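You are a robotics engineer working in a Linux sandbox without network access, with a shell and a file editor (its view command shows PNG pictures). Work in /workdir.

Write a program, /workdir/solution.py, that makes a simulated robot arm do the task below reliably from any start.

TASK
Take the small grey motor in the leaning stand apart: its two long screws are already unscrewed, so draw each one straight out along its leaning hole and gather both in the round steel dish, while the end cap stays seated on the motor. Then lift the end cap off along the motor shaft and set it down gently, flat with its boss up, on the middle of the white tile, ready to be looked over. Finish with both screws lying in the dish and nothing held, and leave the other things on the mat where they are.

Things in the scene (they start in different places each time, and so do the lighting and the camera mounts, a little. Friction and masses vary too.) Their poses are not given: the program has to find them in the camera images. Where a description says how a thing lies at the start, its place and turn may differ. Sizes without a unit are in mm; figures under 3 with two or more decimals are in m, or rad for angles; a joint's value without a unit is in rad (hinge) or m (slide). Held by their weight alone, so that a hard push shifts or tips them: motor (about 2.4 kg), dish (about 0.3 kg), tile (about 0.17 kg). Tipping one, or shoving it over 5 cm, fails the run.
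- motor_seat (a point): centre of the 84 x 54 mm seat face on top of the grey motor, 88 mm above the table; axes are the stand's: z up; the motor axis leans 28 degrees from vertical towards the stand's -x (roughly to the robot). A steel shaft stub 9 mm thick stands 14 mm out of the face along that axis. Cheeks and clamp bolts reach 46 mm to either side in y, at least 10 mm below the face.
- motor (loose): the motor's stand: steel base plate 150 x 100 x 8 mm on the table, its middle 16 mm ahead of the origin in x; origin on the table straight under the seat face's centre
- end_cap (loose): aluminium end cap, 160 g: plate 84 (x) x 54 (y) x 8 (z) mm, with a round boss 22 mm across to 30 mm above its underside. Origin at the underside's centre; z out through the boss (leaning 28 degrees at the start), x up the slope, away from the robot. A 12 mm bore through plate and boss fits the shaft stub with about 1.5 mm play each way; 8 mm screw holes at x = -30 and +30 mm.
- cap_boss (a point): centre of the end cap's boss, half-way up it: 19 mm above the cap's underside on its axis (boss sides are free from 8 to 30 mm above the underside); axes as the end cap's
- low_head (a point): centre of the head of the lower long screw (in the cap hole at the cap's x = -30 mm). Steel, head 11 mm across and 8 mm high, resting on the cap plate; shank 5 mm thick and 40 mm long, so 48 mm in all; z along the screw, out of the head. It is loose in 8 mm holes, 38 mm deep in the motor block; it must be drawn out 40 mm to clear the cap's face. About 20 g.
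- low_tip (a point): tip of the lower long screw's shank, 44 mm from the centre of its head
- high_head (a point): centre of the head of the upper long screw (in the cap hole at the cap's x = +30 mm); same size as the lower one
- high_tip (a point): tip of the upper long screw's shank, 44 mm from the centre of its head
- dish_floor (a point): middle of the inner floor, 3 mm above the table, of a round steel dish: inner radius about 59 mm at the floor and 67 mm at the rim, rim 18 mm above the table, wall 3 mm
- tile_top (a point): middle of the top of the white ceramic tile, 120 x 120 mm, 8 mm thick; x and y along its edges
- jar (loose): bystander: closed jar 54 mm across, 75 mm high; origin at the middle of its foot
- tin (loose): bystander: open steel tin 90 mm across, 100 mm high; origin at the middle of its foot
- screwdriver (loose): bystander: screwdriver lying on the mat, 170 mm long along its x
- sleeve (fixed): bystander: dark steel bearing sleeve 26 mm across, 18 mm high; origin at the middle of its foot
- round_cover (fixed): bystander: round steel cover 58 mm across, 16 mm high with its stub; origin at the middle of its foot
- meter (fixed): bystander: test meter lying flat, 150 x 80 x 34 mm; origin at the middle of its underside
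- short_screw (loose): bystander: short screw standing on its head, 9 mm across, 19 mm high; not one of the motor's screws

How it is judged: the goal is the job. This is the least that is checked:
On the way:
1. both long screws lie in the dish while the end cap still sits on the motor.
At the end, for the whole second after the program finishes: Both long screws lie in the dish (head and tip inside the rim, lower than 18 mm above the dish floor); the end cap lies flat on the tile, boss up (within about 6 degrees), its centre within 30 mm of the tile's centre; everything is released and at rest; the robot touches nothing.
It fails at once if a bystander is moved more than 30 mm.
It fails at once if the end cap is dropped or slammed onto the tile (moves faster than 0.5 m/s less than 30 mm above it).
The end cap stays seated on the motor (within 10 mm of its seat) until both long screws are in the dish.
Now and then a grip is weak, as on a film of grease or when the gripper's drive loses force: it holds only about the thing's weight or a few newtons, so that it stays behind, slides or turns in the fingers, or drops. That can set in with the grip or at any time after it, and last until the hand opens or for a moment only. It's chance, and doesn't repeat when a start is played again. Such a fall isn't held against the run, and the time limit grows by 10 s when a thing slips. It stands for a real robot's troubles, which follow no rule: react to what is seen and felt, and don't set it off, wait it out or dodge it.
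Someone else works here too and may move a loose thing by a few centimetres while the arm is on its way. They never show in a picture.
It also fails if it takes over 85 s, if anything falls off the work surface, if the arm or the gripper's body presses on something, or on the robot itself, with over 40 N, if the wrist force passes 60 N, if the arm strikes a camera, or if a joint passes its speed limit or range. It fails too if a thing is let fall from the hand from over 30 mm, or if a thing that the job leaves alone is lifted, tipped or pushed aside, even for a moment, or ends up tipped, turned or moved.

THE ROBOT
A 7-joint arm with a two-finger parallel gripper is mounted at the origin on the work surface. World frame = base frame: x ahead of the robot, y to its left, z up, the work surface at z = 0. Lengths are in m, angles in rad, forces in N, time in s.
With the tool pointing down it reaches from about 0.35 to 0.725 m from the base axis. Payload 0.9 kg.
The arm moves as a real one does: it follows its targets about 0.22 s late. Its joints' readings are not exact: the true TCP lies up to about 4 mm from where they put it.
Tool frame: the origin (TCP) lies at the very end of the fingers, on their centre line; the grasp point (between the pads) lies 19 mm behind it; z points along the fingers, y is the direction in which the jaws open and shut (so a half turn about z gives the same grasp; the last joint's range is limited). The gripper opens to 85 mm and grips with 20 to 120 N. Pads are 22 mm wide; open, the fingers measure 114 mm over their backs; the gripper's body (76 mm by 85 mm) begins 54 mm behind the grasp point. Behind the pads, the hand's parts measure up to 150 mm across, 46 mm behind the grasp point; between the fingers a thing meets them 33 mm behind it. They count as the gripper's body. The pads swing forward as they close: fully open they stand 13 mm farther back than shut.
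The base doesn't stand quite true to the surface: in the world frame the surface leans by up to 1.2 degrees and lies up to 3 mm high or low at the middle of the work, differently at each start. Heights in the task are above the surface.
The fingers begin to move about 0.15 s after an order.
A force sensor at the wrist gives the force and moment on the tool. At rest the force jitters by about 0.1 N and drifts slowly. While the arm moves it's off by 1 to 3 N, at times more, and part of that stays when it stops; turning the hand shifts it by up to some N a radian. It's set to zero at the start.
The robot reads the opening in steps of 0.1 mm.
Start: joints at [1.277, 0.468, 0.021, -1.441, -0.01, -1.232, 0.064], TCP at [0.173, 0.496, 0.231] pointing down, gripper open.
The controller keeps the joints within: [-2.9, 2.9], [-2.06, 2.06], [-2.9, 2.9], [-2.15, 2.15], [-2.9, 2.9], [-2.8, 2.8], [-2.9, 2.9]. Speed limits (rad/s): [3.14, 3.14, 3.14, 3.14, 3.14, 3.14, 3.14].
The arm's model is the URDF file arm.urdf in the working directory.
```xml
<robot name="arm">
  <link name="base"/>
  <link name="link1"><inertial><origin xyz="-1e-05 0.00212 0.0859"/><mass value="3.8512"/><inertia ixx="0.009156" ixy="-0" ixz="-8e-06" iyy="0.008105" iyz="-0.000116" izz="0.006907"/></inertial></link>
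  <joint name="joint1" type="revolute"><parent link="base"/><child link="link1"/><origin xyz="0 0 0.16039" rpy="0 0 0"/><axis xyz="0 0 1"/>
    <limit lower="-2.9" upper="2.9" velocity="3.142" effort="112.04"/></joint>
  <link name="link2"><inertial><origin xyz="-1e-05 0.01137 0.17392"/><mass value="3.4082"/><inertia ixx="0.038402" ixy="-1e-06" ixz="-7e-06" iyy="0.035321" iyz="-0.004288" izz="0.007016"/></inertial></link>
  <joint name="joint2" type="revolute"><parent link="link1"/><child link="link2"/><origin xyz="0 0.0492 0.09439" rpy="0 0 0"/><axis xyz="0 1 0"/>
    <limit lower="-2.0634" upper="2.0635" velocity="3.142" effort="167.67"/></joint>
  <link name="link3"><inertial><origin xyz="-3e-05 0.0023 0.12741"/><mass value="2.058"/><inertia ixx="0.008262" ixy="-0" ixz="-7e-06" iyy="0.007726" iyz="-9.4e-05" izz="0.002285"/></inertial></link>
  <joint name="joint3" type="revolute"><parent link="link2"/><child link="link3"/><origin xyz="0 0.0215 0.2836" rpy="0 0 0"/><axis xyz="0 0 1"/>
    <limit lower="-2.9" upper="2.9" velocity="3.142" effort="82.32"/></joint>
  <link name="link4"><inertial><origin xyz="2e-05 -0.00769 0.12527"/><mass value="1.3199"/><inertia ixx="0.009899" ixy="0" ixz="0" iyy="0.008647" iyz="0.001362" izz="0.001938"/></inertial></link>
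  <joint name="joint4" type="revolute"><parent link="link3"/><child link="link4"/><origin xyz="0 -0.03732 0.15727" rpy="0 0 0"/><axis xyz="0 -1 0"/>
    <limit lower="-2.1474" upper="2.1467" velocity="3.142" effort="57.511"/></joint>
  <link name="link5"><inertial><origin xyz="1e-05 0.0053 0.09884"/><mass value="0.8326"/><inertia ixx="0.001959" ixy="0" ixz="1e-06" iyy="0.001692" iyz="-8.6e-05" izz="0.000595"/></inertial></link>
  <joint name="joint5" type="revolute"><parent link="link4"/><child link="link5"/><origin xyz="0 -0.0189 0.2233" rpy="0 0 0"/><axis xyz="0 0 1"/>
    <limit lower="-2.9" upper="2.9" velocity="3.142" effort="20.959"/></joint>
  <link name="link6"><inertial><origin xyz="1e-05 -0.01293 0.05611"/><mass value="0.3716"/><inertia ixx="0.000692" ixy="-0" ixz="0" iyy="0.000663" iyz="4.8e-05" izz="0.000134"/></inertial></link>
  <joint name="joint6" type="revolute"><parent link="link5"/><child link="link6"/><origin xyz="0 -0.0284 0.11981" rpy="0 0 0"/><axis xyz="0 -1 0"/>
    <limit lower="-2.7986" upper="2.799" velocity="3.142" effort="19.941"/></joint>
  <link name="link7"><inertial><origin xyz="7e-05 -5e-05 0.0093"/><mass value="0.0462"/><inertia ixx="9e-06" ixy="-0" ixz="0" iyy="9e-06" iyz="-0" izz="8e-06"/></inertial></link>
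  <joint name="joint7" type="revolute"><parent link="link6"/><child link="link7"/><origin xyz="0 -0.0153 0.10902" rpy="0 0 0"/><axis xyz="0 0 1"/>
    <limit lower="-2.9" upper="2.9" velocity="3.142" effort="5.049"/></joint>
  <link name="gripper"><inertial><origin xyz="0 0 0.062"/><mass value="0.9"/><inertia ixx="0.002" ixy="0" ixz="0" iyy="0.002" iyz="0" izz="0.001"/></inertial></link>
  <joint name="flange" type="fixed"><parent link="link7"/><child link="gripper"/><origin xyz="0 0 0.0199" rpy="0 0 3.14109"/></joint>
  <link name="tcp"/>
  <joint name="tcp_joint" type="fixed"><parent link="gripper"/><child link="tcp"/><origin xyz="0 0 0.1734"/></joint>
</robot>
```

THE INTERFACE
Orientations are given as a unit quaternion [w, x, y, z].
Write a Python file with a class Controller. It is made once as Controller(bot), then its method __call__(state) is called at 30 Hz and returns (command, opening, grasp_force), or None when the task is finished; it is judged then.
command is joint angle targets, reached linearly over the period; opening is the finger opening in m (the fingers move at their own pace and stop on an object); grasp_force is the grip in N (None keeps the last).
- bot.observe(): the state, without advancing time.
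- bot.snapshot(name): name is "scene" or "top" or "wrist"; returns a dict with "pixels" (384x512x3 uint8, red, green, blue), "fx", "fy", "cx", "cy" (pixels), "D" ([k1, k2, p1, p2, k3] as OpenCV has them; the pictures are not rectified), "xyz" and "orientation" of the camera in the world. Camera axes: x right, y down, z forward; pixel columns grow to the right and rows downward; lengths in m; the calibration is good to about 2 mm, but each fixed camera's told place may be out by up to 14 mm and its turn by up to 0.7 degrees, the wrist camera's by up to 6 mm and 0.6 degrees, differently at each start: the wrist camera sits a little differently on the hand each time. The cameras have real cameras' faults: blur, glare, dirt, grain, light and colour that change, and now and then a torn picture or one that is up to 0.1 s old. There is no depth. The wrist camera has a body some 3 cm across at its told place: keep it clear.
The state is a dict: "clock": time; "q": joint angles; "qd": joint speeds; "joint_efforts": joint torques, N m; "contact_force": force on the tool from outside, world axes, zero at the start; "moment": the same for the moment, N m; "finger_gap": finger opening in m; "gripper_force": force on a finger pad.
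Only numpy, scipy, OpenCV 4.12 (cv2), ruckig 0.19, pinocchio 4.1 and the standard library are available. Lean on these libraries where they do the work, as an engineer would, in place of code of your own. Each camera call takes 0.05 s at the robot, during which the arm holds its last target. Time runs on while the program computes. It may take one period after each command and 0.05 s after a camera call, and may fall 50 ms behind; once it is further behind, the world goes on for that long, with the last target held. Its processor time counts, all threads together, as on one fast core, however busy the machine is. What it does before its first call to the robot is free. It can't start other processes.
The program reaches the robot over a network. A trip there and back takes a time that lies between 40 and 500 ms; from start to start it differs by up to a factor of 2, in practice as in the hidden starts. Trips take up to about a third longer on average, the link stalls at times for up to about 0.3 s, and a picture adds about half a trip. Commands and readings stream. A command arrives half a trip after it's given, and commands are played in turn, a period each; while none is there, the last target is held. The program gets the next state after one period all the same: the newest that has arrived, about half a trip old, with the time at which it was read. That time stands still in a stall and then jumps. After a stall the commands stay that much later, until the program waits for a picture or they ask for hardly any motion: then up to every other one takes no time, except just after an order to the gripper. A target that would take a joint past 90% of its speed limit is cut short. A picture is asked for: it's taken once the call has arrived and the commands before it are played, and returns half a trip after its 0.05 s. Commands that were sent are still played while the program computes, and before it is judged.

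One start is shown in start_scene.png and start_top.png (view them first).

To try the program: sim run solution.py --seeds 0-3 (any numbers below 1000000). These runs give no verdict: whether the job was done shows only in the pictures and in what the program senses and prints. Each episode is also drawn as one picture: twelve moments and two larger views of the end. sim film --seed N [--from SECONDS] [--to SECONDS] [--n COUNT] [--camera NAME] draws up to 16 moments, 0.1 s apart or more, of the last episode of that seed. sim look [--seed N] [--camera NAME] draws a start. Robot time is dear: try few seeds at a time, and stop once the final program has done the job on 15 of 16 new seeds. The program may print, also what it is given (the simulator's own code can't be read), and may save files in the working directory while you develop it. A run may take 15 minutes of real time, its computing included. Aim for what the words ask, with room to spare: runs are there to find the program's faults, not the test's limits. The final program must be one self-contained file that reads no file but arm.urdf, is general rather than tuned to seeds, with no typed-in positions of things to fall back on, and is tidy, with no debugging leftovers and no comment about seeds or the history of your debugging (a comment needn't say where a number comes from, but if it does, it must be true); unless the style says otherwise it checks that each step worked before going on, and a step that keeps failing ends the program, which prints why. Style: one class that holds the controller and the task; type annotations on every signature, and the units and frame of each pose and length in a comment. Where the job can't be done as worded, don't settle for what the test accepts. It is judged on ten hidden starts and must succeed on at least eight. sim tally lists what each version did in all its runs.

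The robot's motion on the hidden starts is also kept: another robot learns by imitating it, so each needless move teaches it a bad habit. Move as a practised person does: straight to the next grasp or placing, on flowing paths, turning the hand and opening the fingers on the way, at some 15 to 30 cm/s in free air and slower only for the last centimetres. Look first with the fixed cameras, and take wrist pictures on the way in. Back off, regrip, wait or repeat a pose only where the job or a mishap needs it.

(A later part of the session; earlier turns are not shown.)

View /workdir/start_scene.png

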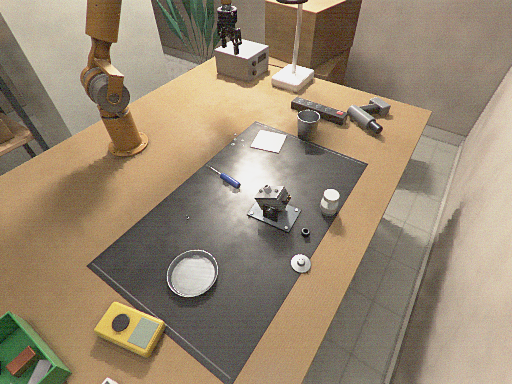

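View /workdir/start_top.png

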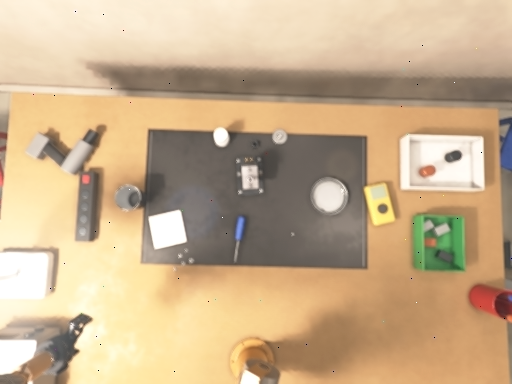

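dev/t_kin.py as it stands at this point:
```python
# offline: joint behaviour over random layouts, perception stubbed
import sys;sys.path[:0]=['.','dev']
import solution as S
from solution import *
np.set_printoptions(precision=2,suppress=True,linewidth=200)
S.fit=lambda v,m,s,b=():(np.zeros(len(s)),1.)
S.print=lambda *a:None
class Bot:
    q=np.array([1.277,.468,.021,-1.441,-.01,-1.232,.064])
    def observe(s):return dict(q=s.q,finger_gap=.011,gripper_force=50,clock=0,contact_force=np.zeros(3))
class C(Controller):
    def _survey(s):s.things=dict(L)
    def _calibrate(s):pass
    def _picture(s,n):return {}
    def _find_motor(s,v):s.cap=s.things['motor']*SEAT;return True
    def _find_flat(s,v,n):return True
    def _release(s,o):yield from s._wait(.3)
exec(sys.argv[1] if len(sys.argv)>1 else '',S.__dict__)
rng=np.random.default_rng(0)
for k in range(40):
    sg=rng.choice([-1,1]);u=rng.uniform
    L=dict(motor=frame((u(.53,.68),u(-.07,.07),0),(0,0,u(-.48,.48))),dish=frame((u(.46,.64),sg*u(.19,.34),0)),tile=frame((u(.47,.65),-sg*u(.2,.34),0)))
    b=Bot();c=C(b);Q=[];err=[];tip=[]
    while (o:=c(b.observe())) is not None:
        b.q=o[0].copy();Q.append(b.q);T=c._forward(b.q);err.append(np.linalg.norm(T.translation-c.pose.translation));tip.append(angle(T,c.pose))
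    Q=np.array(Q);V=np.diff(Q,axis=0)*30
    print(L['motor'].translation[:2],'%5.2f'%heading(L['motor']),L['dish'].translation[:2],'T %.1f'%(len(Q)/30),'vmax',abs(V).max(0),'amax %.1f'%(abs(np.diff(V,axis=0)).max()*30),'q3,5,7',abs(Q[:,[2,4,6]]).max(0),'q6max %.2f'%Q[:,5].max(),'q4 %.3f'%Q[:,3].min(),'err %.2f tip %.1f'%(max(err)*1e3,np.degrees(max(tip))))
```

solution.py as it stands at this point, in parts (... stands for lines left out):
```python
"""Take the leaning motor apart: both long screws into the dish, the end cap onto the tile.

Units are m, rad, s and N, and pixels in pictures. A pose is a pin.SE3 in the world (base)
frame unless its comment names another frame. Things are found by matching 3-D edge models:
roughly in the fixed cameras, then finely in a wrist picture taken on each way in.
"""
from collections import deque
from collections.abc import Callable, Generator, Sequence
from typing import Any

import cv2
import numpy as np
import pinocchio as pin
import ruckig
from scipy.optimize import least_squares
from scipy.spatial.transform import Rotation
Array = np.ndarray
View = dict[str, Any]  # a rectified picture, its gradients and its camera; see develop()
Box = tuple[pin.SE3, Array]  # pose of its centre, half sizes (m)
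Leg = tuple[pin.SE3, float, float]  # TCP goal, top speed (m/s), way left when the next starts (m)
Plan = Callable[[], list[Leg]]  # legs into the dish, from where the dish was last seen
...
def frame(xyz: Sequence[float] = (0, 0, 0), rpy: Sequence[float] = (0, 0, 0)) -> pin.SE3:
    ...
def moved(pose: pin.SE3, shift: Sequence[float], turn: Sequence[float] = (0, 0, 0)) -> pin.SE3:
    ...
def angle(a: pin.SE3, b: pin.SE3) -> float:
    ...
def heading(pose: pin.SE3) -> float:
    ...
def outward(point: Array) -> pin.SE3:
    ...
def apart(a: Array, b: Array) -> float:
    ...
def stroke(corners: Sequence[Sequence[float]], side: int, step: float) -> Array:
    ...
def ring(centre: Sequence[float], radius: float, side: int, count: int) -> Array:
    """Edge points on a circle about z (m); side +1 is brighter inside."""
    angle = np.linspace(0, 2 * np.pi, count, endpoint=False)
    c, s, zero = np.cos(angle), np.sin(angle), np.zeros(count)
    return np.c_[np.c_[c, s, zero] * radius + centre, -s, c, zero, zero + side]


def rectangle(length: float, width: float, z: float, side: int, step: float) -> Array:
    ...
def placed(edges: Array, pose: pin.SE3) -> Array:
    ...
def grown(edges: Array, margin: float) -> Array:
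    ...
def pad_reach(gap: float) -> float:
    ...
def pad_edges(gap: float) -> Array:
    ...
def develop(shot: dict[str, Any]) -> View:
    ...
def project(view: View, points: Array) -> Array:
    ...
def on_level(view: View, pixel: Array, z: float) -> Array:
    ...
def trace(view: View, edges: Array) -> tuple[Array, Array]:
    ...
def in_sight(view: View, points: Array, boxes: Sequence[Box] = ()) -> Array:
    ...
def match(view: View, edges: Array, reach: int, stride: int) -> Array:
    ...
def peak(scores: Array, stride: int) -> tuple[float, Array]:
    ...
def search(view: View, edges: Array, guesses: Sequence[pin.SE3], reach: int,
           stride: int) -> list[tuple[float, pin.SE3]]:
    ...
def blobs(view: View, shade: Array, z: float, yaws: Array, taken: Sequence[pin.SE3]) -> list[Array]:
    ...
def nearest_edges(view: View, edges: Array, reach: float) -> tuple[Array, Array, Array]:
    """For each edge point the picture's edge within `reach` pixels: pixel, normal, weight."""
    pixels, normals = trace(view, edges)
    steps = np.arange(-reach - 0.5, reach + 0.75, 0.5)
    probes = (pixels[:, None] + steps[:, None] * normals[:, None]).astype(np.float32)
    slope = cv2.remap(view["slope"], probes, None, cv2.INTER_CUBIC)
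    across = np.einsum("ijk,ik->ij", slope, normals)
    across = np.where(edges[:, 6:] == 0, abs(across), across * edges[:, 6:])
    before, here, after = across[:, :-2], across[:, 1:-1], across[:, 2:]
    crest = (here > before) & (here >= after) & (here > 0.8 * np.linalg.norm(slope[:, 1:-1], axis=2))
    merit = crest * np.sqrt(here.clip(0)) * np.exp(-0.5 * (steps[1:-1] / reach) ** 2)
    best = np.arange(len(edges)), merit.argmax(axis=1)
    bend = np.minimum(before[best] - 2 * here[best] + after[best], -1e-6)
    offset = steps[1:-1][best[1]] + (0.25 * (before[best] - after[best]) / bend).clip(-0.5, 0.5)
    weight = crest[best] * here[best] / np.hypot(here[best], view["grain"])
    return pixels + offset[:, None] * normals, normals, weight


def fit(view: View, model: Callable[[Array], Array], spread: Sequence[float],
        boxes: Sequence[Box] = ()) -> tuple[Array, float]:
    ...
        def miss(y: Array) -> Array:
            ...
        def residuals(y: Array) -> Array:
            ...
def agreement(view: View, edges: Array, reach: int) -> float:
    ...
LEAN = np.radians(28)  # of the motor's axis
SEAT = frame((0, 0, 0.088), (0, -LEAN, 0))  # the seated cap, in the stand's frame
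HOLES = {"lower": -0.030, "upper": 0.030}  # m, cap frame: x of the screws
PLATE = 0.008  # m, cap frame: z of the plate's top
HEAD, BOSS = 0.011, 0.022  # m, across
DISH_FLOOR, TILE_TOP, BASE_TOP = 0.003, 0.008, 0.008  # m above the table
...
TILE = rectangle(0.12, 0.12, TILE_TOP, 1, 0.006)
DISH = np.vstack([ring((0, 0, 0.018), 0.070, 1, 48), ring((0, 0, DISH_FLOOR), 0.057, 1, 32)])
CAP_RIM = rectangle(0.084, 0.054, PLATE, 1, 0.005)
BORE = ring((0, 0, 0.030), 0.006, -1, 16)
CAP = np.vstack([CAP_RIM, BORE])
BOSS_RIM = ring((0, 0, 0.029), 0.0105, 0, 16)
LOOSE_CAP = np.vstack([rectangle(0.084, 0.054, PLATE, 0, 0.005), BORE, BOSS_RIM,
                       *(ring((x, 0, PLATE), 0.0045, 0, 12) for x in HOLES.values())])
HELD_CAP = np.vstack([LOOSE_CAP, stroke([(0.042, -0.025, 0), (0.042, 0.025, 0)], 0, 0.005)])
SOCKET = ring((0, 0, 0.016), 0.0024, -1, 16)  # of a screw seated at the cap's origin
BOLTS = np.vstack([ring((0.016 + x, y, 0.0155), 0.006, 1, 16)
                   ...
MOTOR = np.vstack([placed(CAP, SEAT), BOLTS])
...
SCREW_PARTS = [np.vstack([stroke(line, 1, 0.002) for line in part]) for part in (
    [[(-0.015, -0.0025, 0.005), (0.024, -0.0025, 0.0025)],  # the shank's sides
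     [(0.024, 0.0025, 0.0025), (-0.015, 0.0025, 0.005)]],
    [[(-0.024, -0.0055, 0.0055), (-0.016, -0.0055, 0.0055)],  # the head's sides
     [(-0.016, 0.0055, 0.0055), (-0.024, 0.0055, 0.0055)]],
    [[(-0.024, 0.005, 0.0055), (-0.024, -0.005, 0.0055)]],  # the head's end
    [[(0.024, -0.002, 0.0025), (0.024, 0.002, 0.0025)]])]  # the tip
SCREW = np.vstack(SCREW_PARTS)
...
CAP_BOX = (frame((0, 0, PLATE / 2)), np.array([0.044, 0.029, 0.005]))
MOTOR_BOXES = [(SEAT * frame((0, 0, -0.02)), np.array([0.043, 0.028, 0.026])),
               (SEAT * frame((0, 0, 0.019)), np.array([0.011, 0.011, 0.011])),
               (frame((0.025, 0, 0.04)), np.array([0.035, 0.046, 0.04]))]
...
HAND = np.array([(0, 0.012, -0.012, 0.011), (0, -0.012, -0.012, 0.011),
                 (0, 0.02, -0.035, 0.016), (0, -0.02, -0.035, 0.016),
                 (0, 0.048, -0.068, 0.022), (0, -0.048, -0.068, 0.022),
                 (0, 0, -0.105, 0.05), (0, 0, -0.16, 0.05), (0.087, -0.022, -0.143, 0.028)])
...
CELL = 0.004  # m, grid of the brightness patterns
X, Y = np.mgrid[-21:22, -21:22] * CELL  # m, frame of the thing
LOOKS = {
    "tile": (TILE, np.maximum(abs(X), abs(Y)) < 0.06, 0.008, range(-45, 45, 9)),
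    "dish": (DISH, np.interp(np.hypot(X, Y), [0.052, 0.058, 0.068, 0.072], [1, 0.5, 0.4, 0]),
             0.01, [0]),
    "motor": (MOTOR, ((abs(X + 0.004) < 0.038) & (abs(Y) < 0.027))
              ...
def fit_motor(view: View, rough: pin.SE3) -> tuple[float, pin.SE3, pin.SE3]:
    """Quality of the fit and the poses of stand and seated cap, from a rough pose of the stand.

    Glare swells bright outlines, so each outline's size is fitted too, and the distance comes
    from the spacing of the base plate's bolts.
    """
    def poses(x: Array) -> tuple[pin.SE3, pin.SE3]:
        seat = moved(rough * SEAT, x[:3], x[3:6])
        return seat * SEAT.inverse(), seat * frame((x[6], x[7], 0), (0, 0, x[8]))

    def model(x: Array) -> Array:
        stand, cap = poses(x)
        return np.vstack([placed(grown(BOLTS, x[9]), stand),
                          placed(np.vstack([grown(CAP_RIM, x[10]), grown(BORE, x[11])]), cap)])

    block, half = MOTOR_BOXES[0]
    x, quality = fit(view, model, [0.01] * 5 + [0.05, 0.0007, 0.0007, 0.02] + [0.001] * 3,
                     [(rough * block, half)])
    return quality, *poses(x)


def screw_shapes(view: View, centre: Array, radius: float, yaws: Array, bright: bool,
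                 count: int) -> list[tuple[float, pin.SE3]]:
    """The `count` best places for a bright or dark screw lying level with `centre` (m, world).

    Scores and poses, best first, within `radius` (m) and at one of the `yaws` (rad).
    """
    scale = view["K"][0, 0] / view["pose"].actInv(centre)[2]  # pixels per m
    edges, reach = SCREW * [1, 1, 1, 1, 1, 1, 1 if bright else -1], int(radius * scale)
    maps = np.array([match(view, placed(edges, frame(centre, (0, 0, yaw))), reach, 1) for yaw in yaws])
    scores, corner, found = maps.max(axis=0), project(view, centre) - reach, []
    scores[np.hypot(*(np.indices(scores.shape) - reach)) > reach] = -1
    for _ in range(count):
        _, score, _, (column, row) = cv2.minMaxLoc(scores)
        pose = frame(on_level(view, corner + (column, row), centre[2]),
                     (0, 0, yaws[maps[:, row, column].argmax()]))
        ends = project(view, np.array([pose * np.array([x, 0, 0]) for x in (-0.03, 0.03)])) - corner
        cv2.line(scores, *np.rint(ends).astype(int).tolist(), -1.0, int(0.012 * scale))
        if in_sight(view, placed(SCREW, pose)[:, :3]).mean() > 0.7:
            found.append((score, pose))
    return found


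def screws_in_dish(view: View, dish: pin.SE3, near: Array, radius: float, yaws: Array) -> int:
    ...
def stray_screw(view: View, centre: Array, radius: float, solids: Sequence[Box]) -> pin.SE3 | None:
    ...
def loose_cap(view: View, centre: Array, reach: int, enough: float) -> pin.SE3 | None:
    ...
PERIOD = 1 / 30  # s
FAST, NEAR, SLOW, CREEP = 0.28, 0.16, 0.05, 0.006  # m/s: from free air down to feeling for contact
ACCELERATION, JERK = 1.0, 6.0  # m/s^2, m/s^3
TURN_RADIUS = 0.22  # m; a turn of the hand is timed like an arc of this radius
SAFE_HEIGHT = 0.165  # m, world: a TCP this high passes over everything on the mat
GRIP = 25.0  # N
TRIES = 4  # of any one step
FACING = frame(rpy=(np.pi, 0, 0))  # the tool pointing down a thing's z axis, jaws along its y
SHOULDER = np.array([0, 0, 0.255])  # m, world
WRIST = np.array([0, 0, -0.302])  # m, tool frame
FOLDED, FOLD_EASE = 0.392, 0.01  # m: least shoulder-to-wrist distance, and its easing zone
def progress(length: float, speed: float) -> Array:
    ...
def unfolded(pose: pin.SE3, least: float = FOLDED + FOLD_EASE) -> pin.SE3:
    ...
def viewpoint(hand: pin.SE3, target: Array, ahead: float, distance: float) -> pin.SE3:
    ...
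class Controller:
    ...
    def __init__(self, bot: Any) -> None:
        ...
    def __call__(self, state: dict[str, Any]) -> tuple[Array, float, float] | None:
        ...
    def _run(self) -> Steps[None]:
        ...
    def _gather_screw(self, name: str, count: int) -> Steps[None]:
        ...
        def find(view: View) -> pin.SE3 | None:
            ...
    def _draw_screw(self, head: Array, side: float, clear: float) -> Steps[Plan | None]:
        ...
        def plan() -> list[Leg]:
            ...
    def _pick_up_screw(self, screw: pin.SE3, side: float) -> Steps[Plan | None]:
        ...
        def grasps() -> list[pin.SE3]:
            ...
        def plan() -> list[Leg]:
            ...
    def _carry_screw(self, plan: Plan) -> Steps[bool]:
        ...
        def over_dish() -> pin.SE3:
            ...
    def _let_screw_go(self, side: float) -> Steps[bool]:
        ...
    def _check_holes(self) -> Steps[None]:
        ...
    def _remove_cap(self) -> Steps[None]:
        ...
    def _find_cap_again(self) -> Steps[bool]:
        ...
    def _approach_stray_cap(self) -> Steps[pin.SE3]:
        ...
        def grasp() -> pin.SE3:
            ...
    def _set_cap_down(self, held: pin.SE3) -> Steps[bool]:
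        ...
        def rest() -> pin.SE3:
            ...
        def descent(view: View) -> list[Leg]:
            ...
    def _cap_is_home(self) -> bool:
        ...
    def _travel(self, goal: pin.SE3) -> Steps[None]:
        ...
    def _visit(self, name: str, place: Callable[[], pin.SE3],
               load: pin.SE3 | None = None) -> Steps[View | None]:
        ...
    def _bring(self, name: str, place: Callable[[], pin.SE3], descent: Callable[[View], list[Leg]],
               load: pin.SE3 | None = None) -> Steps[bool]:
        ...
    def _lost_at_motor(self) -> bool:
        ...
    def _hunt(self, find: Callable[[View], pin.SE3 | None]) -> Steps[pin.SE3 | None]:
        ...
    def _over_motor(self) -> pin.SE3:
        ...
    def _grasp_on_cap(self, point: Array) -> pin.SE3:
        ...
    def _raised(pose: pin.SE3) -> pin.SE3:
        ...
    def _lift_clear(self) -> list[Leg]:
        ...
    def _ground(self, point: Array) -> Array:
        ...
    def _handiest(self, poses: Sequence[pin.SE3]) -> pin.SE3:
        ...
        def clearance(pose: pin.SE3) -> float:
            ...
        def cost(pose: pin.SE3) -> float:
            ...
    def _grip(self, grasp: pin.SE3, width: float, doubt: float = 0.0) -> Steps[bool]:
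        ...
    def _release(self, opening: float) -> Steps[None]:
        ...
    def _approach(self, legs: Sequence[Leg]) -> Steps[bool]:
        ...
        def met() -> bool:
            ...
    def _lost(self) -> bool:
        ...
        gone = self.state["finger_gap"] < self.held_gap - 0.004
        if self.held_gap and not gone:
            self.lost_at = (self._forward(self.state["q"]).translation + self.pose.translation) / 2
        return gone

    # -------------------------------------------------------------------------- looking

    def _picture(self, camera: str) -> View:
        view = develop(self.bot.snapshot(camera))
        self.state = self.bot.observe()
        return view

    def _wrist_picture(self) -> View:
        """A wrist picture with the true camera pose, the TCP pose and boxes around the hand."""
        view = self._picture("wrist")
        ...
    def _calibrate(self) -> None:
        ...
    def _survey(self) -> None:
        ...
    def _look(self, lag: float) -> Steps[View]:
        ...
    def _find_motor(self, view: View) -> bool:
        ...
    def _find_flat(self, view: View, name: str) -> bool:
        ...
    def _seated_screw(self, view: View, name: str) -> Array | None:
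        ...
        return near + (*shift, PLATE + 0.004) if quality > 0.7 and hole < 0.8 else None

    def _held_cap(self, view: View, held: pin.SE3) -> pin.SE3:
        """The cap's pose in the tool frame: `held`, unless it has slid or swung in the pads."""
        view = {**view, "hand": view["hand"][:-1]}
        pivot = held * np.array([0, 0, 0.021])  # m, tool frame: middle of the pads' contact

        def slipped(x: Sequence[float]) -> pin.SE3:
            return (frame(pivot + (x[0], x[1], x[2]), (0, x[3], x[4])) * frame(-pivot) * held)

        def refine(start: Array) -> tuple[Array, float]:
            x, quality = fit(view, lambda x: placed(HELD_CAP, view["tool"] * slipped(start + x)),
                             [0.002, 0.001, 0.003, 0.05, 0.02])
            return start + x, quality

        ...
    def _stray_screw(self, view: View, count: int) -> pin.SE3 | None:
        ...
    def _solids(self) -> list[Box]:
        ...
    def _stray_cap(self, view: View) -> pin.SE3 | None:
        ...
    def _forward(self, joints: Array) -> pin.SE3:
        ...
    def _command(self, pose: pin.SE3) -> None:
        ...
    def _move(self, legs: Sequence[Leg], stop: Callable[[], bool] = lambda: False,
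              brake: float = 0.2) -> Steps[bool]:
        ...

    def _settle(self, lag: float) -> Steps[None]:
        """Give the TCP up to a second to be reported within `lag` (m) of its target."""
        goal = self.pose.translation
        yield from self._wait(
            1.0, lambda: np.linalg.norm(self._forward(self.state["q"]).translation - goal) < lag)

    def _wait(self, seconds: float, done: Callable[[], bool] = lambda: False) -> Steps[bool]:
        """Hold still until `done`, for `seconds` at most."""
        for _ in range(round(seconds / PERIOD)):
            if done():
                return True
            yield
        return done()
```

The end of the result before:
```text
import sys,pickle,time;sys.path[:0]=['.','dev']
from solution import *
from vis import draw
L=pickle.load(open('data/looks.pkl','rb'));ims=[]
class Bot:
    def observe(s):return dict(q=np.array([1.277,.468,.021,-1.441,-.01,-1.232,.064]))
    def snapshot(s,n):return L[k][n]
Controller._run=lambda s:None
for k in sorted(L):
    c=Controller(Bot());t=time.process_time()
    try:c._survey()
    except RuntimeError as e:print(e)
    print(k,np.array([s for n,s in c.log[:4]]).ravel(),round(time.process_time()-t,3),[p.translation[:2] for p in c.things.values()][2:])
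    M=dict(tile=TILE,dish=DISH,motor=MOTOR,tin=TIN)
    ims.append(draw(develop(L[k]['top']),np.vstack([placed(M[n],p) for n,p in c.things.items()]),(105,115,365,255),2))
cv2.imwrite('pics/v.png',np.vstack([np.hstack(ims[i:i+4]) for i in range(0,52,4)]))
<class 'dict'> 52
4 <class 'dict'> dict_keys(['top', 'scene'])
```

```bash
cd /workdir && cat > dev/t_tin.py <<'EOF'
import sys,pickle,time;sys.path[:0]=['.','dev']
from solution import *
L=pickle.load(open('data/looks.pkl','rb'));ims=[]
class Bot:
    def observe(s):return dict(q=np.array([1.277,.468,.021,-1.441,-.01,-1.232,.064]))
    def snapshot(s,n):s.n+=1;return L[k][n]
Controller._run=lambda s:None
TIN=ring((0,0,.1),.045,0,40);out=[]
for k in sorted(L):
    b=Bot();b.n=0;c=Controller(b);c._survey();v=develop(L[k]['top'])
    sc,p=search(v,TIN,[frame((.6,.44,0))],30,1)[0]
    n=max(('tile','dish'),key=lambda n:c.things[n].translation[1])
    d=outward(c.things[n].translation).actInv(p.translation)
    out.append((np.hypot(*d[:2]),k,n,b.n,round(sc,2),p.translation[:2].round(3),d[:2].round(3)))
for r in sorted(out,key=lambda r:r[0])[:14]:print(r)
print(max(r[3] for r in out),np.array([r[5] for r in out]).min(0),np.array([r[5] for r in out]).max(0))
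EOF
python3 dev/t_tin.py
```

```text
(np.float64(0.12988116472957023), 37, 'dish', 2, 0.63, array([0.593, 0.408]), array([0.075, 0.106]))
(np.float64(0.13778164060981826), 44, 'dish', 2, 0.71, array([0.638, 0.404]), array([0.113, 0.079]))
(np.float64(0.14099554066288558), 26, 'tile', 2, 0.74, array([0.59 , 0.415]), array([0.121, 0.073]))
(np.float64(0.14930927983337128), 24, 'tile', 2, 0.79, array([0.593, 0.425]), array([0.148, 0.016]))
(np.float64(0.1533722519144126), 17, 'tile', 2, 0.74, array([0.6  , 0.433]), array([0.077, 0.133]))
(np.float64(0.16035090919127445), 30, 'tile', 2, 0.63, array([0.608, 0.468]), array([0.08 , 0.139]))
(np.float64(0.16035630297020578), 23, 'tile', 2, 0.84, array([0.579, 0.414]), array([0.133, 0.089]))
(np.float64(0.16172470255304322), 12, 'tile', 2, 0.68, array([0.579, 0.443]), array([0.1  , 0.127]))
(np.float64(0.16313607250254794), 47, 'tile', 2, 0.62, array([0.668, 0.348]), array([0.137, 0.089]))
(np.float64(0.16767201576074817), 51, 'tile', 2, 0.66, array([0.593, 0.425]), array([0.039, 0.163]))
(np.float64(0.17247657413830553), 102, 'dish', 2, 0.71, array([0.564, 0.461]), array([0.11 , 0.133]))
(np.float64(0.17256096883711455), 16, 'dish', 2, 0.45, array([0.583, 0.48 ]), array([0.099, 0.142]))
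(np.float64(0.17376591632726593), 32, 'dish', 2, 0.79, array([0.548, 0.457]), array([0.038, 0.169]))
(np.float64(0.1759479516641884), 38, 'dish', 2, 0.78, array([0.629, 0.434]), array([0.14 , 0.107]))
2 [0.547 0.348] [0.672 0.508]
```

```bash
cd /workdir && awk 'length>100{print FILENAME":"FNR": "length}' solution.py; python3 - <<'EOF'
import ast,re
src=open('solution.py').read();t=ast.parse(src)
names=[]
for n in ast.walk(t):
    if isinstance(n,ast.FunctionDef):
        names.append(n.name)
        if n.returns is None:print('no return ann',n.name)
        for a in n.args.args:
            if a.annotation is None and a.arg!='self':print('no ann',n.name,a.arg)
        if not ast.get_docstring(n):print('no doc',n.name)
for n in t.body:
    if isinstance(n,ast.Assign):
        names+=[x.id for tg in n.targets for x in ast.walk(tg) if isinstance(x,ast.Name)]
    if isinstance(n,(ast.Import,ast.ImportFrom)):names+=[a.asname or a.name for a in n.names]
for n in set(names):
    if len(re.findall(r'\b'+re.escape(n)+r'\b',src))<2:print('unused',n)
EOF
grep -n "print\|dbg\|q_\b\|seed" solution.py; sed -n '/^class Controller/,/# -* looking/p' solution.py
```

```text
solution.py:231: 101
solution.py:355: 103
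solution.py:528: 101
solution.py:580: 101
solution.py:795: 101
solution.py:812: 101
no doc poses
no doc model
no doc __init__
no doc __call__
no doc _picture
no doc miss
no doc residuals
no doc find
no doc over_dish
no doc grasp
no doc clearance
no doc cost
no doc met
no doc slipped
no doc refine
unused __init__
unused __call__
489:            print(f"Stopped: {reason}.")
503:        print("Done: both screws lie in the dish and the cap lies on the tile.")
739:                print("The grip has slipped.")
845:        print("The grip missed.")
class Controller:
    """The arm's controller and the task, which is a generator stepped once per period."""

    def __init__(self, bot: Any) -> None:
        cv2.setNumThreads(1)
        self.arm = pin.buildModelFromUrdf("arm.urdf")
        self.arm_data = self.arm.createData()
        self.tcp = self.arm.getFrameId("tcp")
        self.bot = bot
        self.state = bot.observe()
        self.joints = np.array(self.state["q"])  # rad, as last commanded
        self.pose = self._forward(self.joints)  # TCP, as last commanded
        self.opening = 0.085  # m, as last commanded
        self.way_out: list[Leg] = []  # retreat that leads into the next journey
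        self.held_gap = 0.0  # m: finger gap when the held thing was gripped; 0 with an empty hand
        self.lost_at: Array | None = None  # m, world: where the thing in work went astray
        self.told_mount = self.mount = frame()  # wrist camera in the tool frame: told, and true
        self.things: dict[str, pin.SE3] = {}  # tile, dish and motor stand, as last seen
        self.cap = frame()  # the end cap, as last seen
        self.task = self._run()

    def __call__(self, state: dict[str, Any]) -> tuple[Array, float, float] | None:
        self.state = state
        try:
            next(self.task)
        except StopIteration:
            return None
        except RuntimeError as reason:
            print(f"Stopped: {reason}.")
            return None
        return self.joints, self.opening, GRIP

    # ------------------------------------------------------------------------- the task

    def _run(self) -> Steps[None]:
        """The whole job, from the first look to the last."""
        self._survey()
        self._calibrate()
        for count, name in enumerate(HOLES, 1):
            yield from self._gather_screw(name, count)
        yield from self._check_holes()
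        yield from self._remove_cap()
        print("Done: both screws lie in the dish and the cap lies on the tile.")

    def _gather_screw(self, name: str, count: int) -> Steps[None]:
        """Bring one screw into the dish, which must then hold `count` of them."""
        def find(view: View) -> pin.SE3 | None:
            return self._stray_screw(view, count)

        self.lost_at, side = None, 0.015 if count == 1 else -0.015  # m, across the dish
        for attempt in range(TRIES):
            at_motor, head = self._lost_at_motor(), None
            screw = None if at_motor else (yield from self._hunt(find))
            if screw is None:
                self.opening = 0.026
                head = self._seated_screw((yield from self._visit("motor", self._over_motor)), name)
                if head is None and self.lost_at is None:  # not yet moved, so it must be there
                    head = np.array([HOLES[name], 0, PLATE + 0.004])
                if head is None and at_motor:
                    screw = yield from self._hunt(find)
            if screw is self.things["dish"]:
                return
            if screw is not None:
                plan = yield from self._pick_up_screw(screw, side)
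            elif head is not None:
                plan = yield from self._draw_screw(head, side, 0.0022 - 0.0005 * attempt)
            else:
                raise RuntimeError(f"the {name} screw fell and doesn't show where it can be gripped")
            if plan and (yield from self._carry_screw(plan)):
                if (yield from self._let_screw_go(side)):
                    return
                count = 1  # it was let go inside the dish, where two side by side can show as one
        raise RuntimeError(f"couldn't get the {name} screw into the dish")

    def _draw_screw(self, head: Array, side: float, clear: float) -> Steps[Plan | None]:
        """Grip a seated screw, the pads `clear` (m) above the cap; `head` is (m) in the cap frame.

        Sets the draw as the way out, and returns the plan for laying the screw in the dish.
        """
        grasp = self._grasp_on_cap(np.array([*head[:2], PLATE + clear]))
        tip = grasp.actInv(self.cap * (head - (0, 0, 0.044)))  # m, tool frame
        if not (yield from self._grip(grasp, HEAD)):
            return None
        axis = self.cap.rotation[:, 2]
        length = 0.085 - 0.5 * head[0]  # m; brings either tip above the boss
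        self.way_out = [(moved(self.pose, 0.008 * axis), SLOW, 0.005),
                        (moved(self.pose, length * axis), NEAR, length - 0.047)]

        def plan() -> list[Leg]:
            """Trail the tip along the floor, so that the screw swings nearly flat in the pads."""
            dish = outward(self.things["dish"].translation)
            hand = unfolded(dish * frame((-0.03, side, 0.04), (0, -LEAN, 0)) * FACING)
            begin = dish * np.array([0.017, side, DISH_FLOOR + 0.007 - (hand.rotation @ tip)[2]])
            end = dish * np.array([-0.02, side, DISH_FLOOR + 0.021])
            return [(pin.SE3(hand.rotation, begin), NEAR, 0.008),
                    (pin.SE3(hand.rotation, end), 1.2 * SLOW, 0)]
        return plan

    def _pick_up_screw(self, screw: pin.SE3, side: float) -> Steps[Plan | None]:
        """Grip a dropped screw by its head; returns the plan for laying it in the dish."""
        def grasps() -> list[pin.SE3]:
            """From either end, upright or leaning with a corner of the pads on the head."""
            return [screw * frame((-0.02, 0, 0.0015 + 0.011 * abs(np.sin(lean))), (0, 0, turn))
                    * frame((-0.008 * np.sign(lean), 0, 0), (0, lean, 0)) * FACING
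                    for turn in (0, np.pi) for lean in np.radians([0, -20, 20, -35, 35])]

        self.opening = 0.022
        above = self._handiest(grasps()) * frame((0, 0, -0.09))
        yield from self._move([(self._raised(above), FAST, 0.03), (above, NEAR, 0)])
        view = yield from self._look(0.005)
        again = stray_screw(view, screw.translation, 0.025, [])
        screw = screw if again is None else again
        if not (yield from self._grip(self._handiest(grasps()), HEAD, 0.006)):
            return None
        held = self.pose.actInv(screw)  # tool frame
        self.way_out = self._lift_clear()

        def plan() -> list[Leg]:
            """Lower it level, to just above any screw that lies there already."""
            spot = outward(self.things["dish"].translation) * np.array([0, side, DISH_FLOOR + 0.011])
            lay = self._handiest([frame(spot, (0, 0, yaw)) * held.inverse()
                                  for yaw in np.radians(range(0, 360, 10))])
            return [(moved(lay, (0, 0, 0.02)), NEAR, 0.012), (lay, SLOW, 0)]
        return plan

    def _carry_screw(self, plan: Plan) -> Steps[bool]:
        """Carry the held screw down into the dish. False if it is lost on the way."""
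        def over_dish() -> pin.SE3:
            return viewpoint(plan()[-1][0], self.things["dish"].translation, 0, 0.135)

        return (yield from self._bring("dish", over_dish, lambda _: plan()))

    def _let_screw_go(self, side: float) -> Steps[bool]:
        """Open the hand. True if a screw then shows `side` (m) from the middle of the dish."""
        yield from self._release(0.026)
        dish = self.things["dish"]
        self.way_out = [(moved(self.pose, (0, 0, 0.12)), FAST, 0.085)]
        self.lost_at = outward(dish.translation) * np.array([0, side, 0])
        yaws = heading(self.pose) + np.radians([*range(-27, 28, 9), *range(153, 208, 9)])
        return screws_in_dish(self._wrist_picture(), dish, self.lost_at, 0.02, yaws) > 0

    def _check_holes(self) -> Steps[None]:
        """On the way in to the cap, make sure that no screw is left in it."""
        for _ in range(TRIES):
            self.opening = 0.038
            view = yield from self._visit("motor", self._over_motor)
            left = [name for name in HOLES if self._seated_screw(view, name) is not None]
            if not left:
                return
            yield from self._gather_screw(left[0], 3 - len(left))
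        raise RuntimeError("a screw still shows in the cap")

    def _remove_cap(self) -> Steps[None]:
        """Lift the cap off and set it on the middle of the tile."""
        self.lost_at, seated = None, True
        for attempt in range(TRIES):
            if attempt:
                seated = yield from self._find_cap_again()
            if self._cap_is_home():
                return
            if seated:
                grasp = self._grasp_on_cap(np.array([0, 0, PLATE + 0.004]))
            else:
                grasp = yield from self._approach_stray_cap()
            if not (yield from self._grip(grasp, BOSS)):
                continue
            axis = self.cap.rotation[:, 2]
            self.way_out = [(moved(self.pose, 0.008 * axis), SLOW, 0.005),
                            (moved(self.pose, 0.065 * axis), NEAR, 0.04)
                            ] if seated else self._lift_clear()
            if (yield from self._set_cap_down(self.pose.actInv(self.cap))):
                return
        raise RuntimeError("couldn't get the cap onto the tile")

    def _find_cap_again(self) -> Steps[bool]:
        """Update the cap's pose after a mishap. True if it still sits on the motor."""
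        at_motor = self._lost_at_motor()
        cap = None if at_motor else (yield from self._hunt(self._stray_cap))
        if cap is None:
            self.opening = 0.038
            yield from self._travel(self._over_motor())
            for _ in range(2):
                if self._find_motor((yield from self._look(0.008))):
                    return True
            cap = (yield from self._hunt(self._stray_cap)) if at_motor else None
        if cap is None:
            raise RuntimeError("the cap shows neither on the motor nor lying boss up")
        self.cap = cap
        return False

    def _approach_stray_cap(self) -> Steps[pin.SE3]:
        """Have a closer look at a dropped cap; returns the TCP pose that grips its boss."""
        def grasp() -> pin.SE3:
            return self._handiest([self.cap * frame((0, 0, PLATE + 0.005), (0, 0, yaw)) * FACING
                                   for yaw in np.radians(range(0, 360, 15))])

        self.opening = 0.042
        above = grasp() * frame((-0.02, 0, -0.1))
        yield from self._move([(self._raised(above), FAST, 0.03), (above, NEAR, 0)])
        again = loose_cap((yield from self._look(0.005)), self.cap.translation, 40, 0.5)
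        self.cap = self.cap if again is None else again
        return grasp()

    def _set_cap_down(self, held: pin.SE3) -> Steps[bool]:
        """Carry the cap (`held`: its pose in the tool frame) to the tile. True if it lies well."""
        yaw = heading(self.cap)

        def rest() -> pin.SE3:
            """TCP pose with the cap flat on the middle of the tile."""
            top = self.things["tile"] * np.array([0, 0, TILE_TOP])
            return frame(top, (0, 0, yaw)) * held.inverse()

        def descent(view: View) -> list[Leg]:
            """Allow for any slip in the pads, and feel for the tile over the last few mm."""
            nonlocal held
            held = self._held_cap(view, held)
            return [(moved(rest(), (0, 0, 0.022)), NEAR, 0.012),
                    (moved(rest(), (0, 0, 0.006)), SLOW, 0.002),
                    (moved(rest(), (0, 0, -0.008)), CREEP, 0)]

        if not (yield from self._bring("tile", lambda: rest() * frame((-0.03, 0, -0.095)),
                                       descent, held)):
            return False
        yield from self._release(0.045)
        yield from self._move([(moved(self.pose, (0, 0, 0.08)), NEAR, 0)])
        self.way_out = self._lift_clear()
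        self.lost_at = self.things["tile"] * np.array([0, 0, TILE_TOP])
        for _ in range(2):
            cap = loose_cap((yield from self._look(0.008)), self.lost_at, 30, 0.4)
            if cap is not None:
                self.cap = cap
                return self._cap_is_home()
        return False

    def _cap_is_home(self) -> bool:
        """Whether the cap was last seen on the middle of the tile."""
        return apart(self.cap.translation, self.things["tile"].translation) < 0.015

    # ------------------------------------------------------------ going and gripping

    def _travel(self, goal: pin.SE3) -> Steps[None]:
        """Leave by the way out and flow on to a TCP pose; brake if the held thing is lost."""
        legs, self.way_out = [*self.way_out, (goal, FAST, 0)], []
        yield from self._move(legs, self._lost)

    def _visit(self, name: str, place: Callable[[], pin.SE3],
               load: pin.SE3 | None = None) -> Steps[View | None]:
        """Go to the TCP pose `place()` and find a thing there. None if the held thing is lost.

        `load` is the held cap in the tool frame. A failed look is repeated from a little aside.
        """
        for aside in ((0, 0, 0), (0, 0, 0), (-0.02, 0.03, -0.03), (-0.02, -0.03, -0.03)):
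            yield from self._travel(place() * frame(aside))
            if not self._lost():
                view = yield from self._look(0.008 if name == "motor" else 0.016)
            if self._lost():
                return None
            if load is not None:
                view["hand"].append((view["tool"] * load * CAP_BOX[0], CAP_BOX[1]))
            if self._find_motor(view) if name == "motor" else self._find_flat(view, name):
                return view
        raise RuntimeError(f"the wrist camera doesn't show the {name}")

    def _bring(self, name: str, place: Callable[[], pin.SE3], descent: Callable[[View], list[Leg]],
               load: pin.SE3 | None = None) -> Steps[bool]:
        """Visit the dish or the tile and lower the held thing there. False if it is lost first.

        Meeting something too high up to let go sends the hand back for another look.
        """
        for _ in range(TRIES):
            view = yield from self._visit(name, place, load)
            if view is not None:
                legs = descent(view)
                stopped = yield from self._approach(legs)
                height = self._forward(self.state["q"]).translation[2] - legs[-1][0].translation[2]
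                if not stopped or height < 0.028:
                    return True
            if self._lost():
                print("The grip has slipped.")
                self.held_gap, self.way_out = 0.0, self._lift_clear()
                return False
        raise RuntimeError(f"something is in the way above the {name}")

    def _lost_at_motor(self) -> bool:
        """Whether the thing in work has not left the motor, or may have fallen back on it."""
        return self.lost_at is None or np.linalg.norm(
            self.lost_at - (self.things["motor"] * SEAT).translation) < 0.15

    def _hunt(self, find: Callable[[View], pin.SE3 | None]) -> Steps[pin.SE3 | None]:
        """Look down where a thing was lost, then around, until `find` returns its pose."""
        stand = self.things["motor"]
        if self.lost_at is None:
            self.lost_at = stand.translation
        spots = [stand * np.array(at) for at in ((-0.12, 0, 0), (0, 0.12, 0), (0, -0.12, 0))]
        spots += [self.things[name].translation for name in ("dish", "tile")]
        self.opening = 0.06
        for spot in [self.lost_at, *sorted(spots, key=lambda at: apart(at, self.lost_at))[:4]]:
            hand = outward(spot) * frame(rpy=(0, -0.2, 0)) * FACING
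            yield from self._travel(viewpoint(hand, spot * (1, 1, 0), 0.02, 0.17))
            found = find((yield from self._look(0.003)))
            if found is not None:
                self.lost_at = found.translation
                return found
        return None

    def _over_motor(self) -> pin.SE3:
        """TCP pose on the way in along the motor's axis, with the whole stand in view."""
        return self.things["motor"] * SEAT * frame((-0.02, 0, 0.105)) * FACING

    def _grasp_on_cap(self, point: Array) -> pin.SE3:
        """TCP pose at a point (m, cap frame), along the motor's axis as far as the elbow allows."""
        along = self.cap * frame(point) * FACING
        hand = unfolded(along * frame((0, 0, -0.07)))
        corner = 0.011 * np.sin(angle(hand, along))  # m by which a tipped pad's corner dips
        return pin.SE3(hand.rotation, self.cap * (point + (0, 0, corner)))

    @staticmethod
    def _raised(pose: pin.SE3) -> pin.SE3:
        """The TCP pose, raised to the safe height if it is lower."""
        return moved(pose, (0, 0, max(SAFE_HEIGHT - pose.translation[2], 0)))

    def _lift_clear(self) -> list[Leg]:
        """A way out from anywhere low: back along the fingers, then up above the motor."""
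        back = self.pose * frame((0, 0, -np.clip(SAFE_HEIGHT - self.pose.translation[2], 0, 0.07)))
        return [(back, NEAR, 0.03), (self._raised(back), FAST, 0.03)]

    def _ground(self, point: Array) -> Array:
        """The place (m, world) under a point where a small thing comes to lie."""
        local = {name: pose.actInv(point)[:2] for name, pose in self.things.items()}
        if np.linalg.norm(local["dish"]) < 0.06:
            name, rise = "dish", DISH_FLOOR
        elif abs(local["tile"]).max() < 0.06:
            name, rise = "tile", TILE_TOP
        else:
            name, rise = "motor", BASE_TOP * (abs(local["motor"] - (0.016, 0)) < (0.075, 0.05)).all()
        return np.array([*point[:2], self.things[name].translation[2] + rise])

    def _handiest(self, poses: Sequence[pin.SE3]) -> pin.SE3:
        """Of TCP poses, one clear of the motor and in reach, with little leaning and turning."""
        def clearance(pose: pin.SE3) -> float:
            centres = HAND[:, :3] @ pose.rotation.T + pose.translation
            gaps = []
            for box, half in MOTOR_BOXES:
                box = self.things["motor"] * box
                beyond = abs((centres - box.translation) @ box.rotation) - half
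                gaps.append(np.linalg.norm(beyond.clip(0), axis=1) - HAND[:, 3])
            return float(np.min(gaps))

        def cost(pose: pin.SE3) -> float:
            askew = angle(pose, outward(pose.translation) * FACING)
            room = min(clearance(pose * frame((0, 0, -back))) for back in (0, 0.03, 0.06))
            return (askew + 100 * (askew > 2.5) + 3 * np.arccos(np.clip(-pose.rotation[2, 2], -1, 1))
                    + 30 * angle(pose, unfolded(pose)) + 500 * max(0.012 - room, 0))

        best = min(poses, key=cost)
        if clearance(best) < 0:
            raise RuntimeError("what fell lies too close to the motor to be gripped")
        return best

    def _grip(self, grasp: pin.SE3, width: float, doubt: float = 0.0) -> Steps[bool]:
        """Move in to a TCP pose and close on something `width` (m) across.

        With `doubt` (m) about the ground's height, feel for it first. Backs out on failure.
        """
        legs = [(grasp * frame((0, 0, -0.03)), NEAR, 0.018), (moved(grasp, (0, 0, doubt)), SLOW, 0)]
        if doubt:
            legs.append((moved(grasp, (0, 0, -1.5 * doubt)), CREEP, 0))
        touching = yield from self._approach(legs)
        here = self._forward(self.state["q"])
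        if touching:
            yield from self._move([(here * frame((0, 0, -0.002)), SLOW, 0)])
            yield from self._settle(0.001)
        opening = self.opening
        if not touching or np.linalg.norm(here.translation - grasp.translation) < 0.005 + doubt:
            for _ in range(2):
                self.opening = 0.0
                firm = yield from self._wait(1.2, lambda: self.state["gripper_force"] > 0.7 * GRIP)
                gap = self.state["finger_gap"]
                if firm and abs(gap - width) < 0.004:
                    self.held_gap = gap
                    return True
                yield from self._release(opening)
                if firm:
                    break
        print("The grip missed.")
        self.way_out = self._lift_clear()
        return False

    def _release(self, opening: float) -> Steps[None]:
        """Open to `opening` (m), and wait until the fingers have let go."""
        gap = min(self.state["finger_gap"] + 0.003, opening - 0.002)
        self.opening, self.held_gap = opening, 0.0
        if not (yield from self._wait(2.0, lambda: self.state["finger_gap"] > gap)):
            raise RuntimeError("the fingers don't open")

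    def _approach(self, legs: Sequence[Leg]) -> Steps[bool]:
        """Move in, but stop on meeting something or losing the load. True if it stopped so."""
        forces: deque[Array] = deque(maxlen=15)

        def met() -> bool:
            forces.append(self.state["contact_force"])
            limit = 10 if abs(self.state["qd"]).max() > 0.04 else 4  # N; noisier at speed
            return np.linalg.norm(forces[-1] - np.median(forces, axis=0)) > limit or self._lost()

        return not (yield from self._move(legs, met, brake=0.5))

    def _lost(self) -> bool:
        """Whether the fingers have closed past the held thing; notes where it will have fallen."""
        gone = self.state["finger_gap"] < self.held_gap - 0.004
        if self.held_gap and not gone:
            self.lost_at = (self._forward(self.state["q"]).translation + self.pose.translation) / 2
        return gone

    # -------------------------------------------------------------------------- looking
```

```bash
cd /workdir && cat > /tmp/edit5.py <<'EOF'
s=open('solution.py').read()
def rep(a,b):
    global s
    assert s.count(a)==1,(s.count(a),a)
    s=s.replace(a,b)
rep('''Units are m, rad, s and N, and pixels in pictures. A pose is a pin.SE3 in the world (base)
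frame unless its comment names another frame. Things are found by matching 3-D edge models:
roughly in the fixed cameras, then finely in a wrist picture taken on each way in.
''','''Units are m, rad, s and N, and pixels in pictures. Poses (pin.SE3) and points are in the world
(base) frame unless their comment names another; `pose * frame(...)` is an offset in the frame
of that pose. Things are found by matching 3-D edge models: roughly in the fixed cameras, then
finely in a wrist picture taken on each way in.
''')
rep('''    crest = (here > before) & (here >= after) & (here > 0.8 * np.linalg.norm(slope[:, 1:-1], axis=2))
''','''    aligned = here > 0.8 * np.linalg.norm(slope[:, 1:-1], axis=2)
    crest = (here > before) & (here >= after) & aligned
''')
rep('''    maps = np.array([match(view, placed(edges, frame(centre, (0, 0, yaw))), reach, 1) for yaw in yaws])
''','''    maps = np.array([match(view, placed(edges, frame(centre, (0, 0, yaw))), reach, 1)
                     for yaw in yaws])
''')
rep('''    angle = np.linspace(0, 2 * np.pi, count, endpoint=False)
    c, s, zero = np.cos(angle), np.sin(angle), np.zeros(count)
''','''    turns = np.linspace(0, 2 * np.pi, count, endpoint=False)
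    c, s, zero = np.cos(turns), np.sin(turns), np.zeros(count)
''')
rep('''tuple[Array, float, float] | None:
        self.state = state
''','''tuple[Array, float, float] | None:
        """Joint targets (rad), opening (m) and grip (N) for this period; None at the end."""
        self.state = state
''')
rep('''                plan = yield from self._draw_screw(head, side, 0.0022 - 0.0005 * attempt)
''','''                clear = 0.0022 - 0.0005 * attempt  # m; each new try grips a little deeper
                plan = yield from self._draw_screw(head, side, clear)
''')
rep('''fell and doesn't show where it can be gripped")''','''is lost: not in its hole, nor lying near")''')
rep('''                if (yield from self._let_screw_go(side)):
                    return
                count = 1  # it was let go inside the dish, where two side by side can show as one
''','''                felt = self._firm()
                if (yield from self._let_screw_go(side)):
                    return
                if felt:
                    count = 1  # it was let go in the dish, where two side by side can show as one
''')
rep('''        Sets the draw as the way out, and returns the plan for laying the screw in the dish.
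''','''        Sets the draw as the way out, and returns the plan for laying the screw `side` (m) to the
        left of the dish's middle.
''')
rep('''        """Grip a dropped screw by its head; returns the plan for laying it in the dish."""
''','''        """Grip a dropped screw's head; returns the plan for laying it `side` (m) off centre."""
''')
rep('''            spot = outward(self.things["dish"].translation) * np.array([0, side, DISH_FLOOR + 0.011])
''','''            dish = outward(self.things["dish"].translation)
            spot = dish * np.array([0, side, DISH_FLOOR + 0.011])  # m, world
''')
rep('''            begin = dish * np.array([0.017, side, DISH_FLOOR + 0.007 - (hand.rotation @ tip)[2]])
            end = dish * np.array([-0.02, side, DISH_FLOOR + 0.021])
''','''            hang = -(hand.rotation @ tip)[2]  # m from the TCP down to the tip
            begin = dish * np.array([0.017, side, DISH_FLOOR + 0.007 + hang])  # m, world: TCP
            end = dish * np.array([-0.02, side, DISH_FLOOR + 0.021])  # m, world: TCP
''')
rep('''            name, rise = "motor", BASE_TOP * (abs(local["motor"] - (0.016, 0)) < (0.075, 0.05)).all()
''','''            on_base = (abs(local["motor"] - (0.016, 0)) < (0.075, 0.05)).all()
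            name, rise = "motor", BASE_TOP * on_base
''')
rep('''        local = {name: pose.actInv(point)[:2] for name, pose in self.things.items()}
''','''        local = {name: pose.actInv(point)[:2] for name, pose in self.things.items()}  # m, in each
''')
rep('''            return (askew + 100 * (askew > 2.5) + 3 * np.arccos(np.clip(-pose.rotation[2, 2], -1, 1))
                    + 30 * angle(pose, unfolded(pose)) + 500 * max(0.012 - room, 0))
''','''            lean = np.arccos(np.clip(-pose.rotation[2, 2], -1, 1))
            return (askew + 100 * (askew > 2.5) + 3 * lean + 30 * angle(pose, unfolded(pose))
                    + 500 * max(0.012 - room, 0))
''')
rep('''        def clearance(pose: pin.SE3) -> float:
''','''        def clearance(pose: pin.SE3) -> float:
            """Least gap (m) between the hand at a TCP pose and the motor."""
''')
rep('''yield from self._wait(1.2, lambda: self.state["gripper_force"] > 0.7 * GRIP)''','''yield from self._wait(1.2, self._firm)''')
rep('''    def _lost(self) -> bool:''','''    def _firm(self) -> bool:
        """Whether the pads press with about the force that was ordered."""
        return self.state["gripper_force"] > 0.7 * GRIP

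    def _lost(self) -> bool:''')
rep('''                if not stopped or height < 0.028:
''','''                if not stopped or height < 0.028:  # m above the end of the descent
''')
rep('''    def _picture(self, camera: str) -> View:
''','''    def _picture(self, camera: str) -> View:
        """Take and develop a picture; the state is brought up to date with it."""
''')
rep('''        def slipped(x: Sequence[float]) -> pin.SE3:
            return (frame(pivot + (x[0], x[1], x[2]), (0, x[3], x[4])) * frame(-pivot) * held)
''','''        def slipped(x: Array) -> pin.SE3:
            """`held` after a shift x[:3] (m, tool frame), a swing x[3] and a twist x[4] (rad)."""
            return frame(pivot + x[:3], (0, x[3], x[4])) * frame(-pivot) * held
''')
rep('''Callable[[], bool] = lambda: False) -> Steps[bool]:
        """Hold still''','''Callable[[], bool]) -> Steps[bool]:
        """Hold still''')
rep('''        """Go to the TCP pose `place()` and find a thing there. None if the held thing is lost.

        `load` is the held cap in the tool frame. A failed look is repeated from a little aside.
''','''        """Go to the TCP pose `place()` and find a thing there. None if the held thing is lost.

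        `load` is the held cap's pose in the tool frame. A failed look is repeated, and then
        tried from a little aside (m, tool frame).
''')
rep('''    def poses(x: Array) -> tuple[pin.SE3, pin.SE3]:
''','''    def poses(x: Array) -> tuple[pin.SE3, pin.SE3]:
        """Stand and cap after the seat's shift and turn x[:6] and the cap's play x[6:9]."""
''')
open('solution.py','w').write(s)
EOF
python3 /tmp/edit5.py; awk 'length>100{print FILENAME":"FNR": "length}' solution.py; python3 -c "import solution"; grep -n "_wait(" solution.py; sed -n '/# -* looking/,/def _find_motor/p' solution.py; sim run solution.py --seeds 200-203
```

```text
852:                firm = yield from self._wait(1.2, self._firm)
868:        if not (yield from self._wait(2.0, lambda: self.state["finger_gap"] > gap)):
1102:        yield from self._wait(
1105:    def _wait(self, seconds: float, done: Callable[[], bool]) -> Steps[bool]:
    # -------------------------------------------------------------------------- looking

    def _picture(self, camera: str) -> View:
        """Take and develop a picture; the state is brought up to date with it."""
        view = develop(self.bot.snapshot(camera))
        self.state = self.bot.observe()
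        return view

    def _wrist_picture(self) -> View:
        """A wrist picture with the true camera pose, the TCP pose and boxes around the hand."""
        view = self._picture("wrist")
        view["tool"] = tool = view["pose"] * self.told_mount.inverse()
        view["pose"] = tool * self.mount
        y = self.state["finger_gap"] / 2
        view["hand"] = [(tool * frame((0, 0, -0.1)), np.array([0.022, 0.075, 0.027]))]
        for side in (1, -1):
            view["hand"] += [
                (tool * frame((0, side * (y + 0.007), -0.02)), np.array([0.012, 0.008, 0.02])),
                (tool * frame((0, side * (y + 0.032), -0.065)), np.array([0.02, 0.032, 0.03]))]
        return view

    def _calibrate(self) -> None:
        """Find how the wrist camera sits on the hand from where the open pads show."""
        for enough in np.linspace(0.72, 0.45, TRIES):
            view = self._picture("wrist")
            self.told_mount = self._forward(self.state["q"]).actInv(view["pose"])
            edges = placed(pad_edges(self.state["finger_gap"]), self.told_mount.inverse())
            view["pose"] = frame()  # work in the camera's frame
            (_, shift), depth = max(
                ((peak(match(view, placed(edges, frame((0, 0, z))), 24, 1), 1), z)
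                 for z in np.arange(-0.008, 0.009, 0.001)), key=lambda item: item[0][0])
            rough = frame((*(shift * edges[:, 2].mean() / view["K"][0, 0]), depth))
            x, quality = fit(view, lambda x: placed(edges, moved(rough, x[:3], x[3:])),
                             [0.01] * 3 + [0.004] * 3)
            if quality > enough:
                self.mount = self.told_mount * moved(rough, x[:3], x[3:]).inverse()
                return
        raise RuntimeError("the wrist camera doesn't show the fingers clearly")

    def _survey(self) -> None:
        """Find the things roughly: blobs in the top picture, confirmed by edges in both."""
        for enough in np.linspace(1.1, 0.8, TRIES):
            top, scene = self._picture("top"), self._picture("scene")
            self.things = {}
            for name, (edges, shade, height, degrees) in LOOKS.items():
                yaws, rated = np.radians(degrees), []
                for spot in blobs(top, shade, height, yaws[::2], list(self.things.values())):
                    guesses = [frame(spot, (0, 0, yaw)) for yaw in yaws]
                    score, pose = search(top, edges, guesses, 10, 1)[0]
                    score = search(top, edges, [pose], 2, 1)[0][0]
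                    rated.append((score + search(scene, edges, [pose], 12, 1)[0][0], pose))
                score, pose = max(rated, key=lambda item: item[0])
                if score > enough:
                    self.things[name] = pose
            if len(self.things) == len(LOOKS):
                return
        raise RuntimeError(f"the fixed cameras show only: {', '.join(self.things)}")

    def _look(self, lag: float) -> Steps[View]:
        """A wrist picture, once the TCP is reported within `lag` (m) of its target."""
        yield from self._settle(lag)
        return self._wrist_picture()

    def _find_motor(self, view: View) -> bool:
seed 200: ran (32.17 s, 0.73 s of it while the program computed)
  peaks (forces smoothed over 0.04 s; joint_speed as a share of its limit): {'wrist_N': 15.56, 'joint_speed': 0.28}
  printed:
    Done: both screws lie in the dish and the cap lies on the tile.
seed 201: ran (33.16 s, 0.76 s of it while the program computed)
  peaks (forces smoothed over 0.04 s; joint_speed as a share of its limit): {'wrist_N': 17.93, 'joint_speed': 0.2}
  printed:
    Done: both screws lie in the dish and the cap lies on the tile.
seed 202: ran (30.11 s, 0.75 s of it while the program computed)
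  peaks (forces smoothed over 0.04 s; joint_speed as a share of its limit): {'wrist_N': 13.65, 'joint_speed': 0.29}
  printed:
    Done: both screws lie in the dish and the cap lies on the tile.
seed 203: ran (30.45 s, 0.75 s of it while the program computed)
  peaks (forces smoothed over 0.04 s; joint_speed as a share of its limit): {'wrist_N': 16.98, 'joint_speed': 0.23}; upsets: ['dish was moved 23 mm at 7.1 s']
  printed:
    Done: both screws lie in the dish and the cap lies on the tile.
seed 200 drawn, picture: /workdir/pics/film_29_200.png
seed 201 drawn, picture: /workdir/pics/film_29_201.png
seed 202 drawn, picture: /workdir/pics/film_29_202.png
seed 203 drawn, picture: /workdir/pics/film_29_203.png
4 run
```

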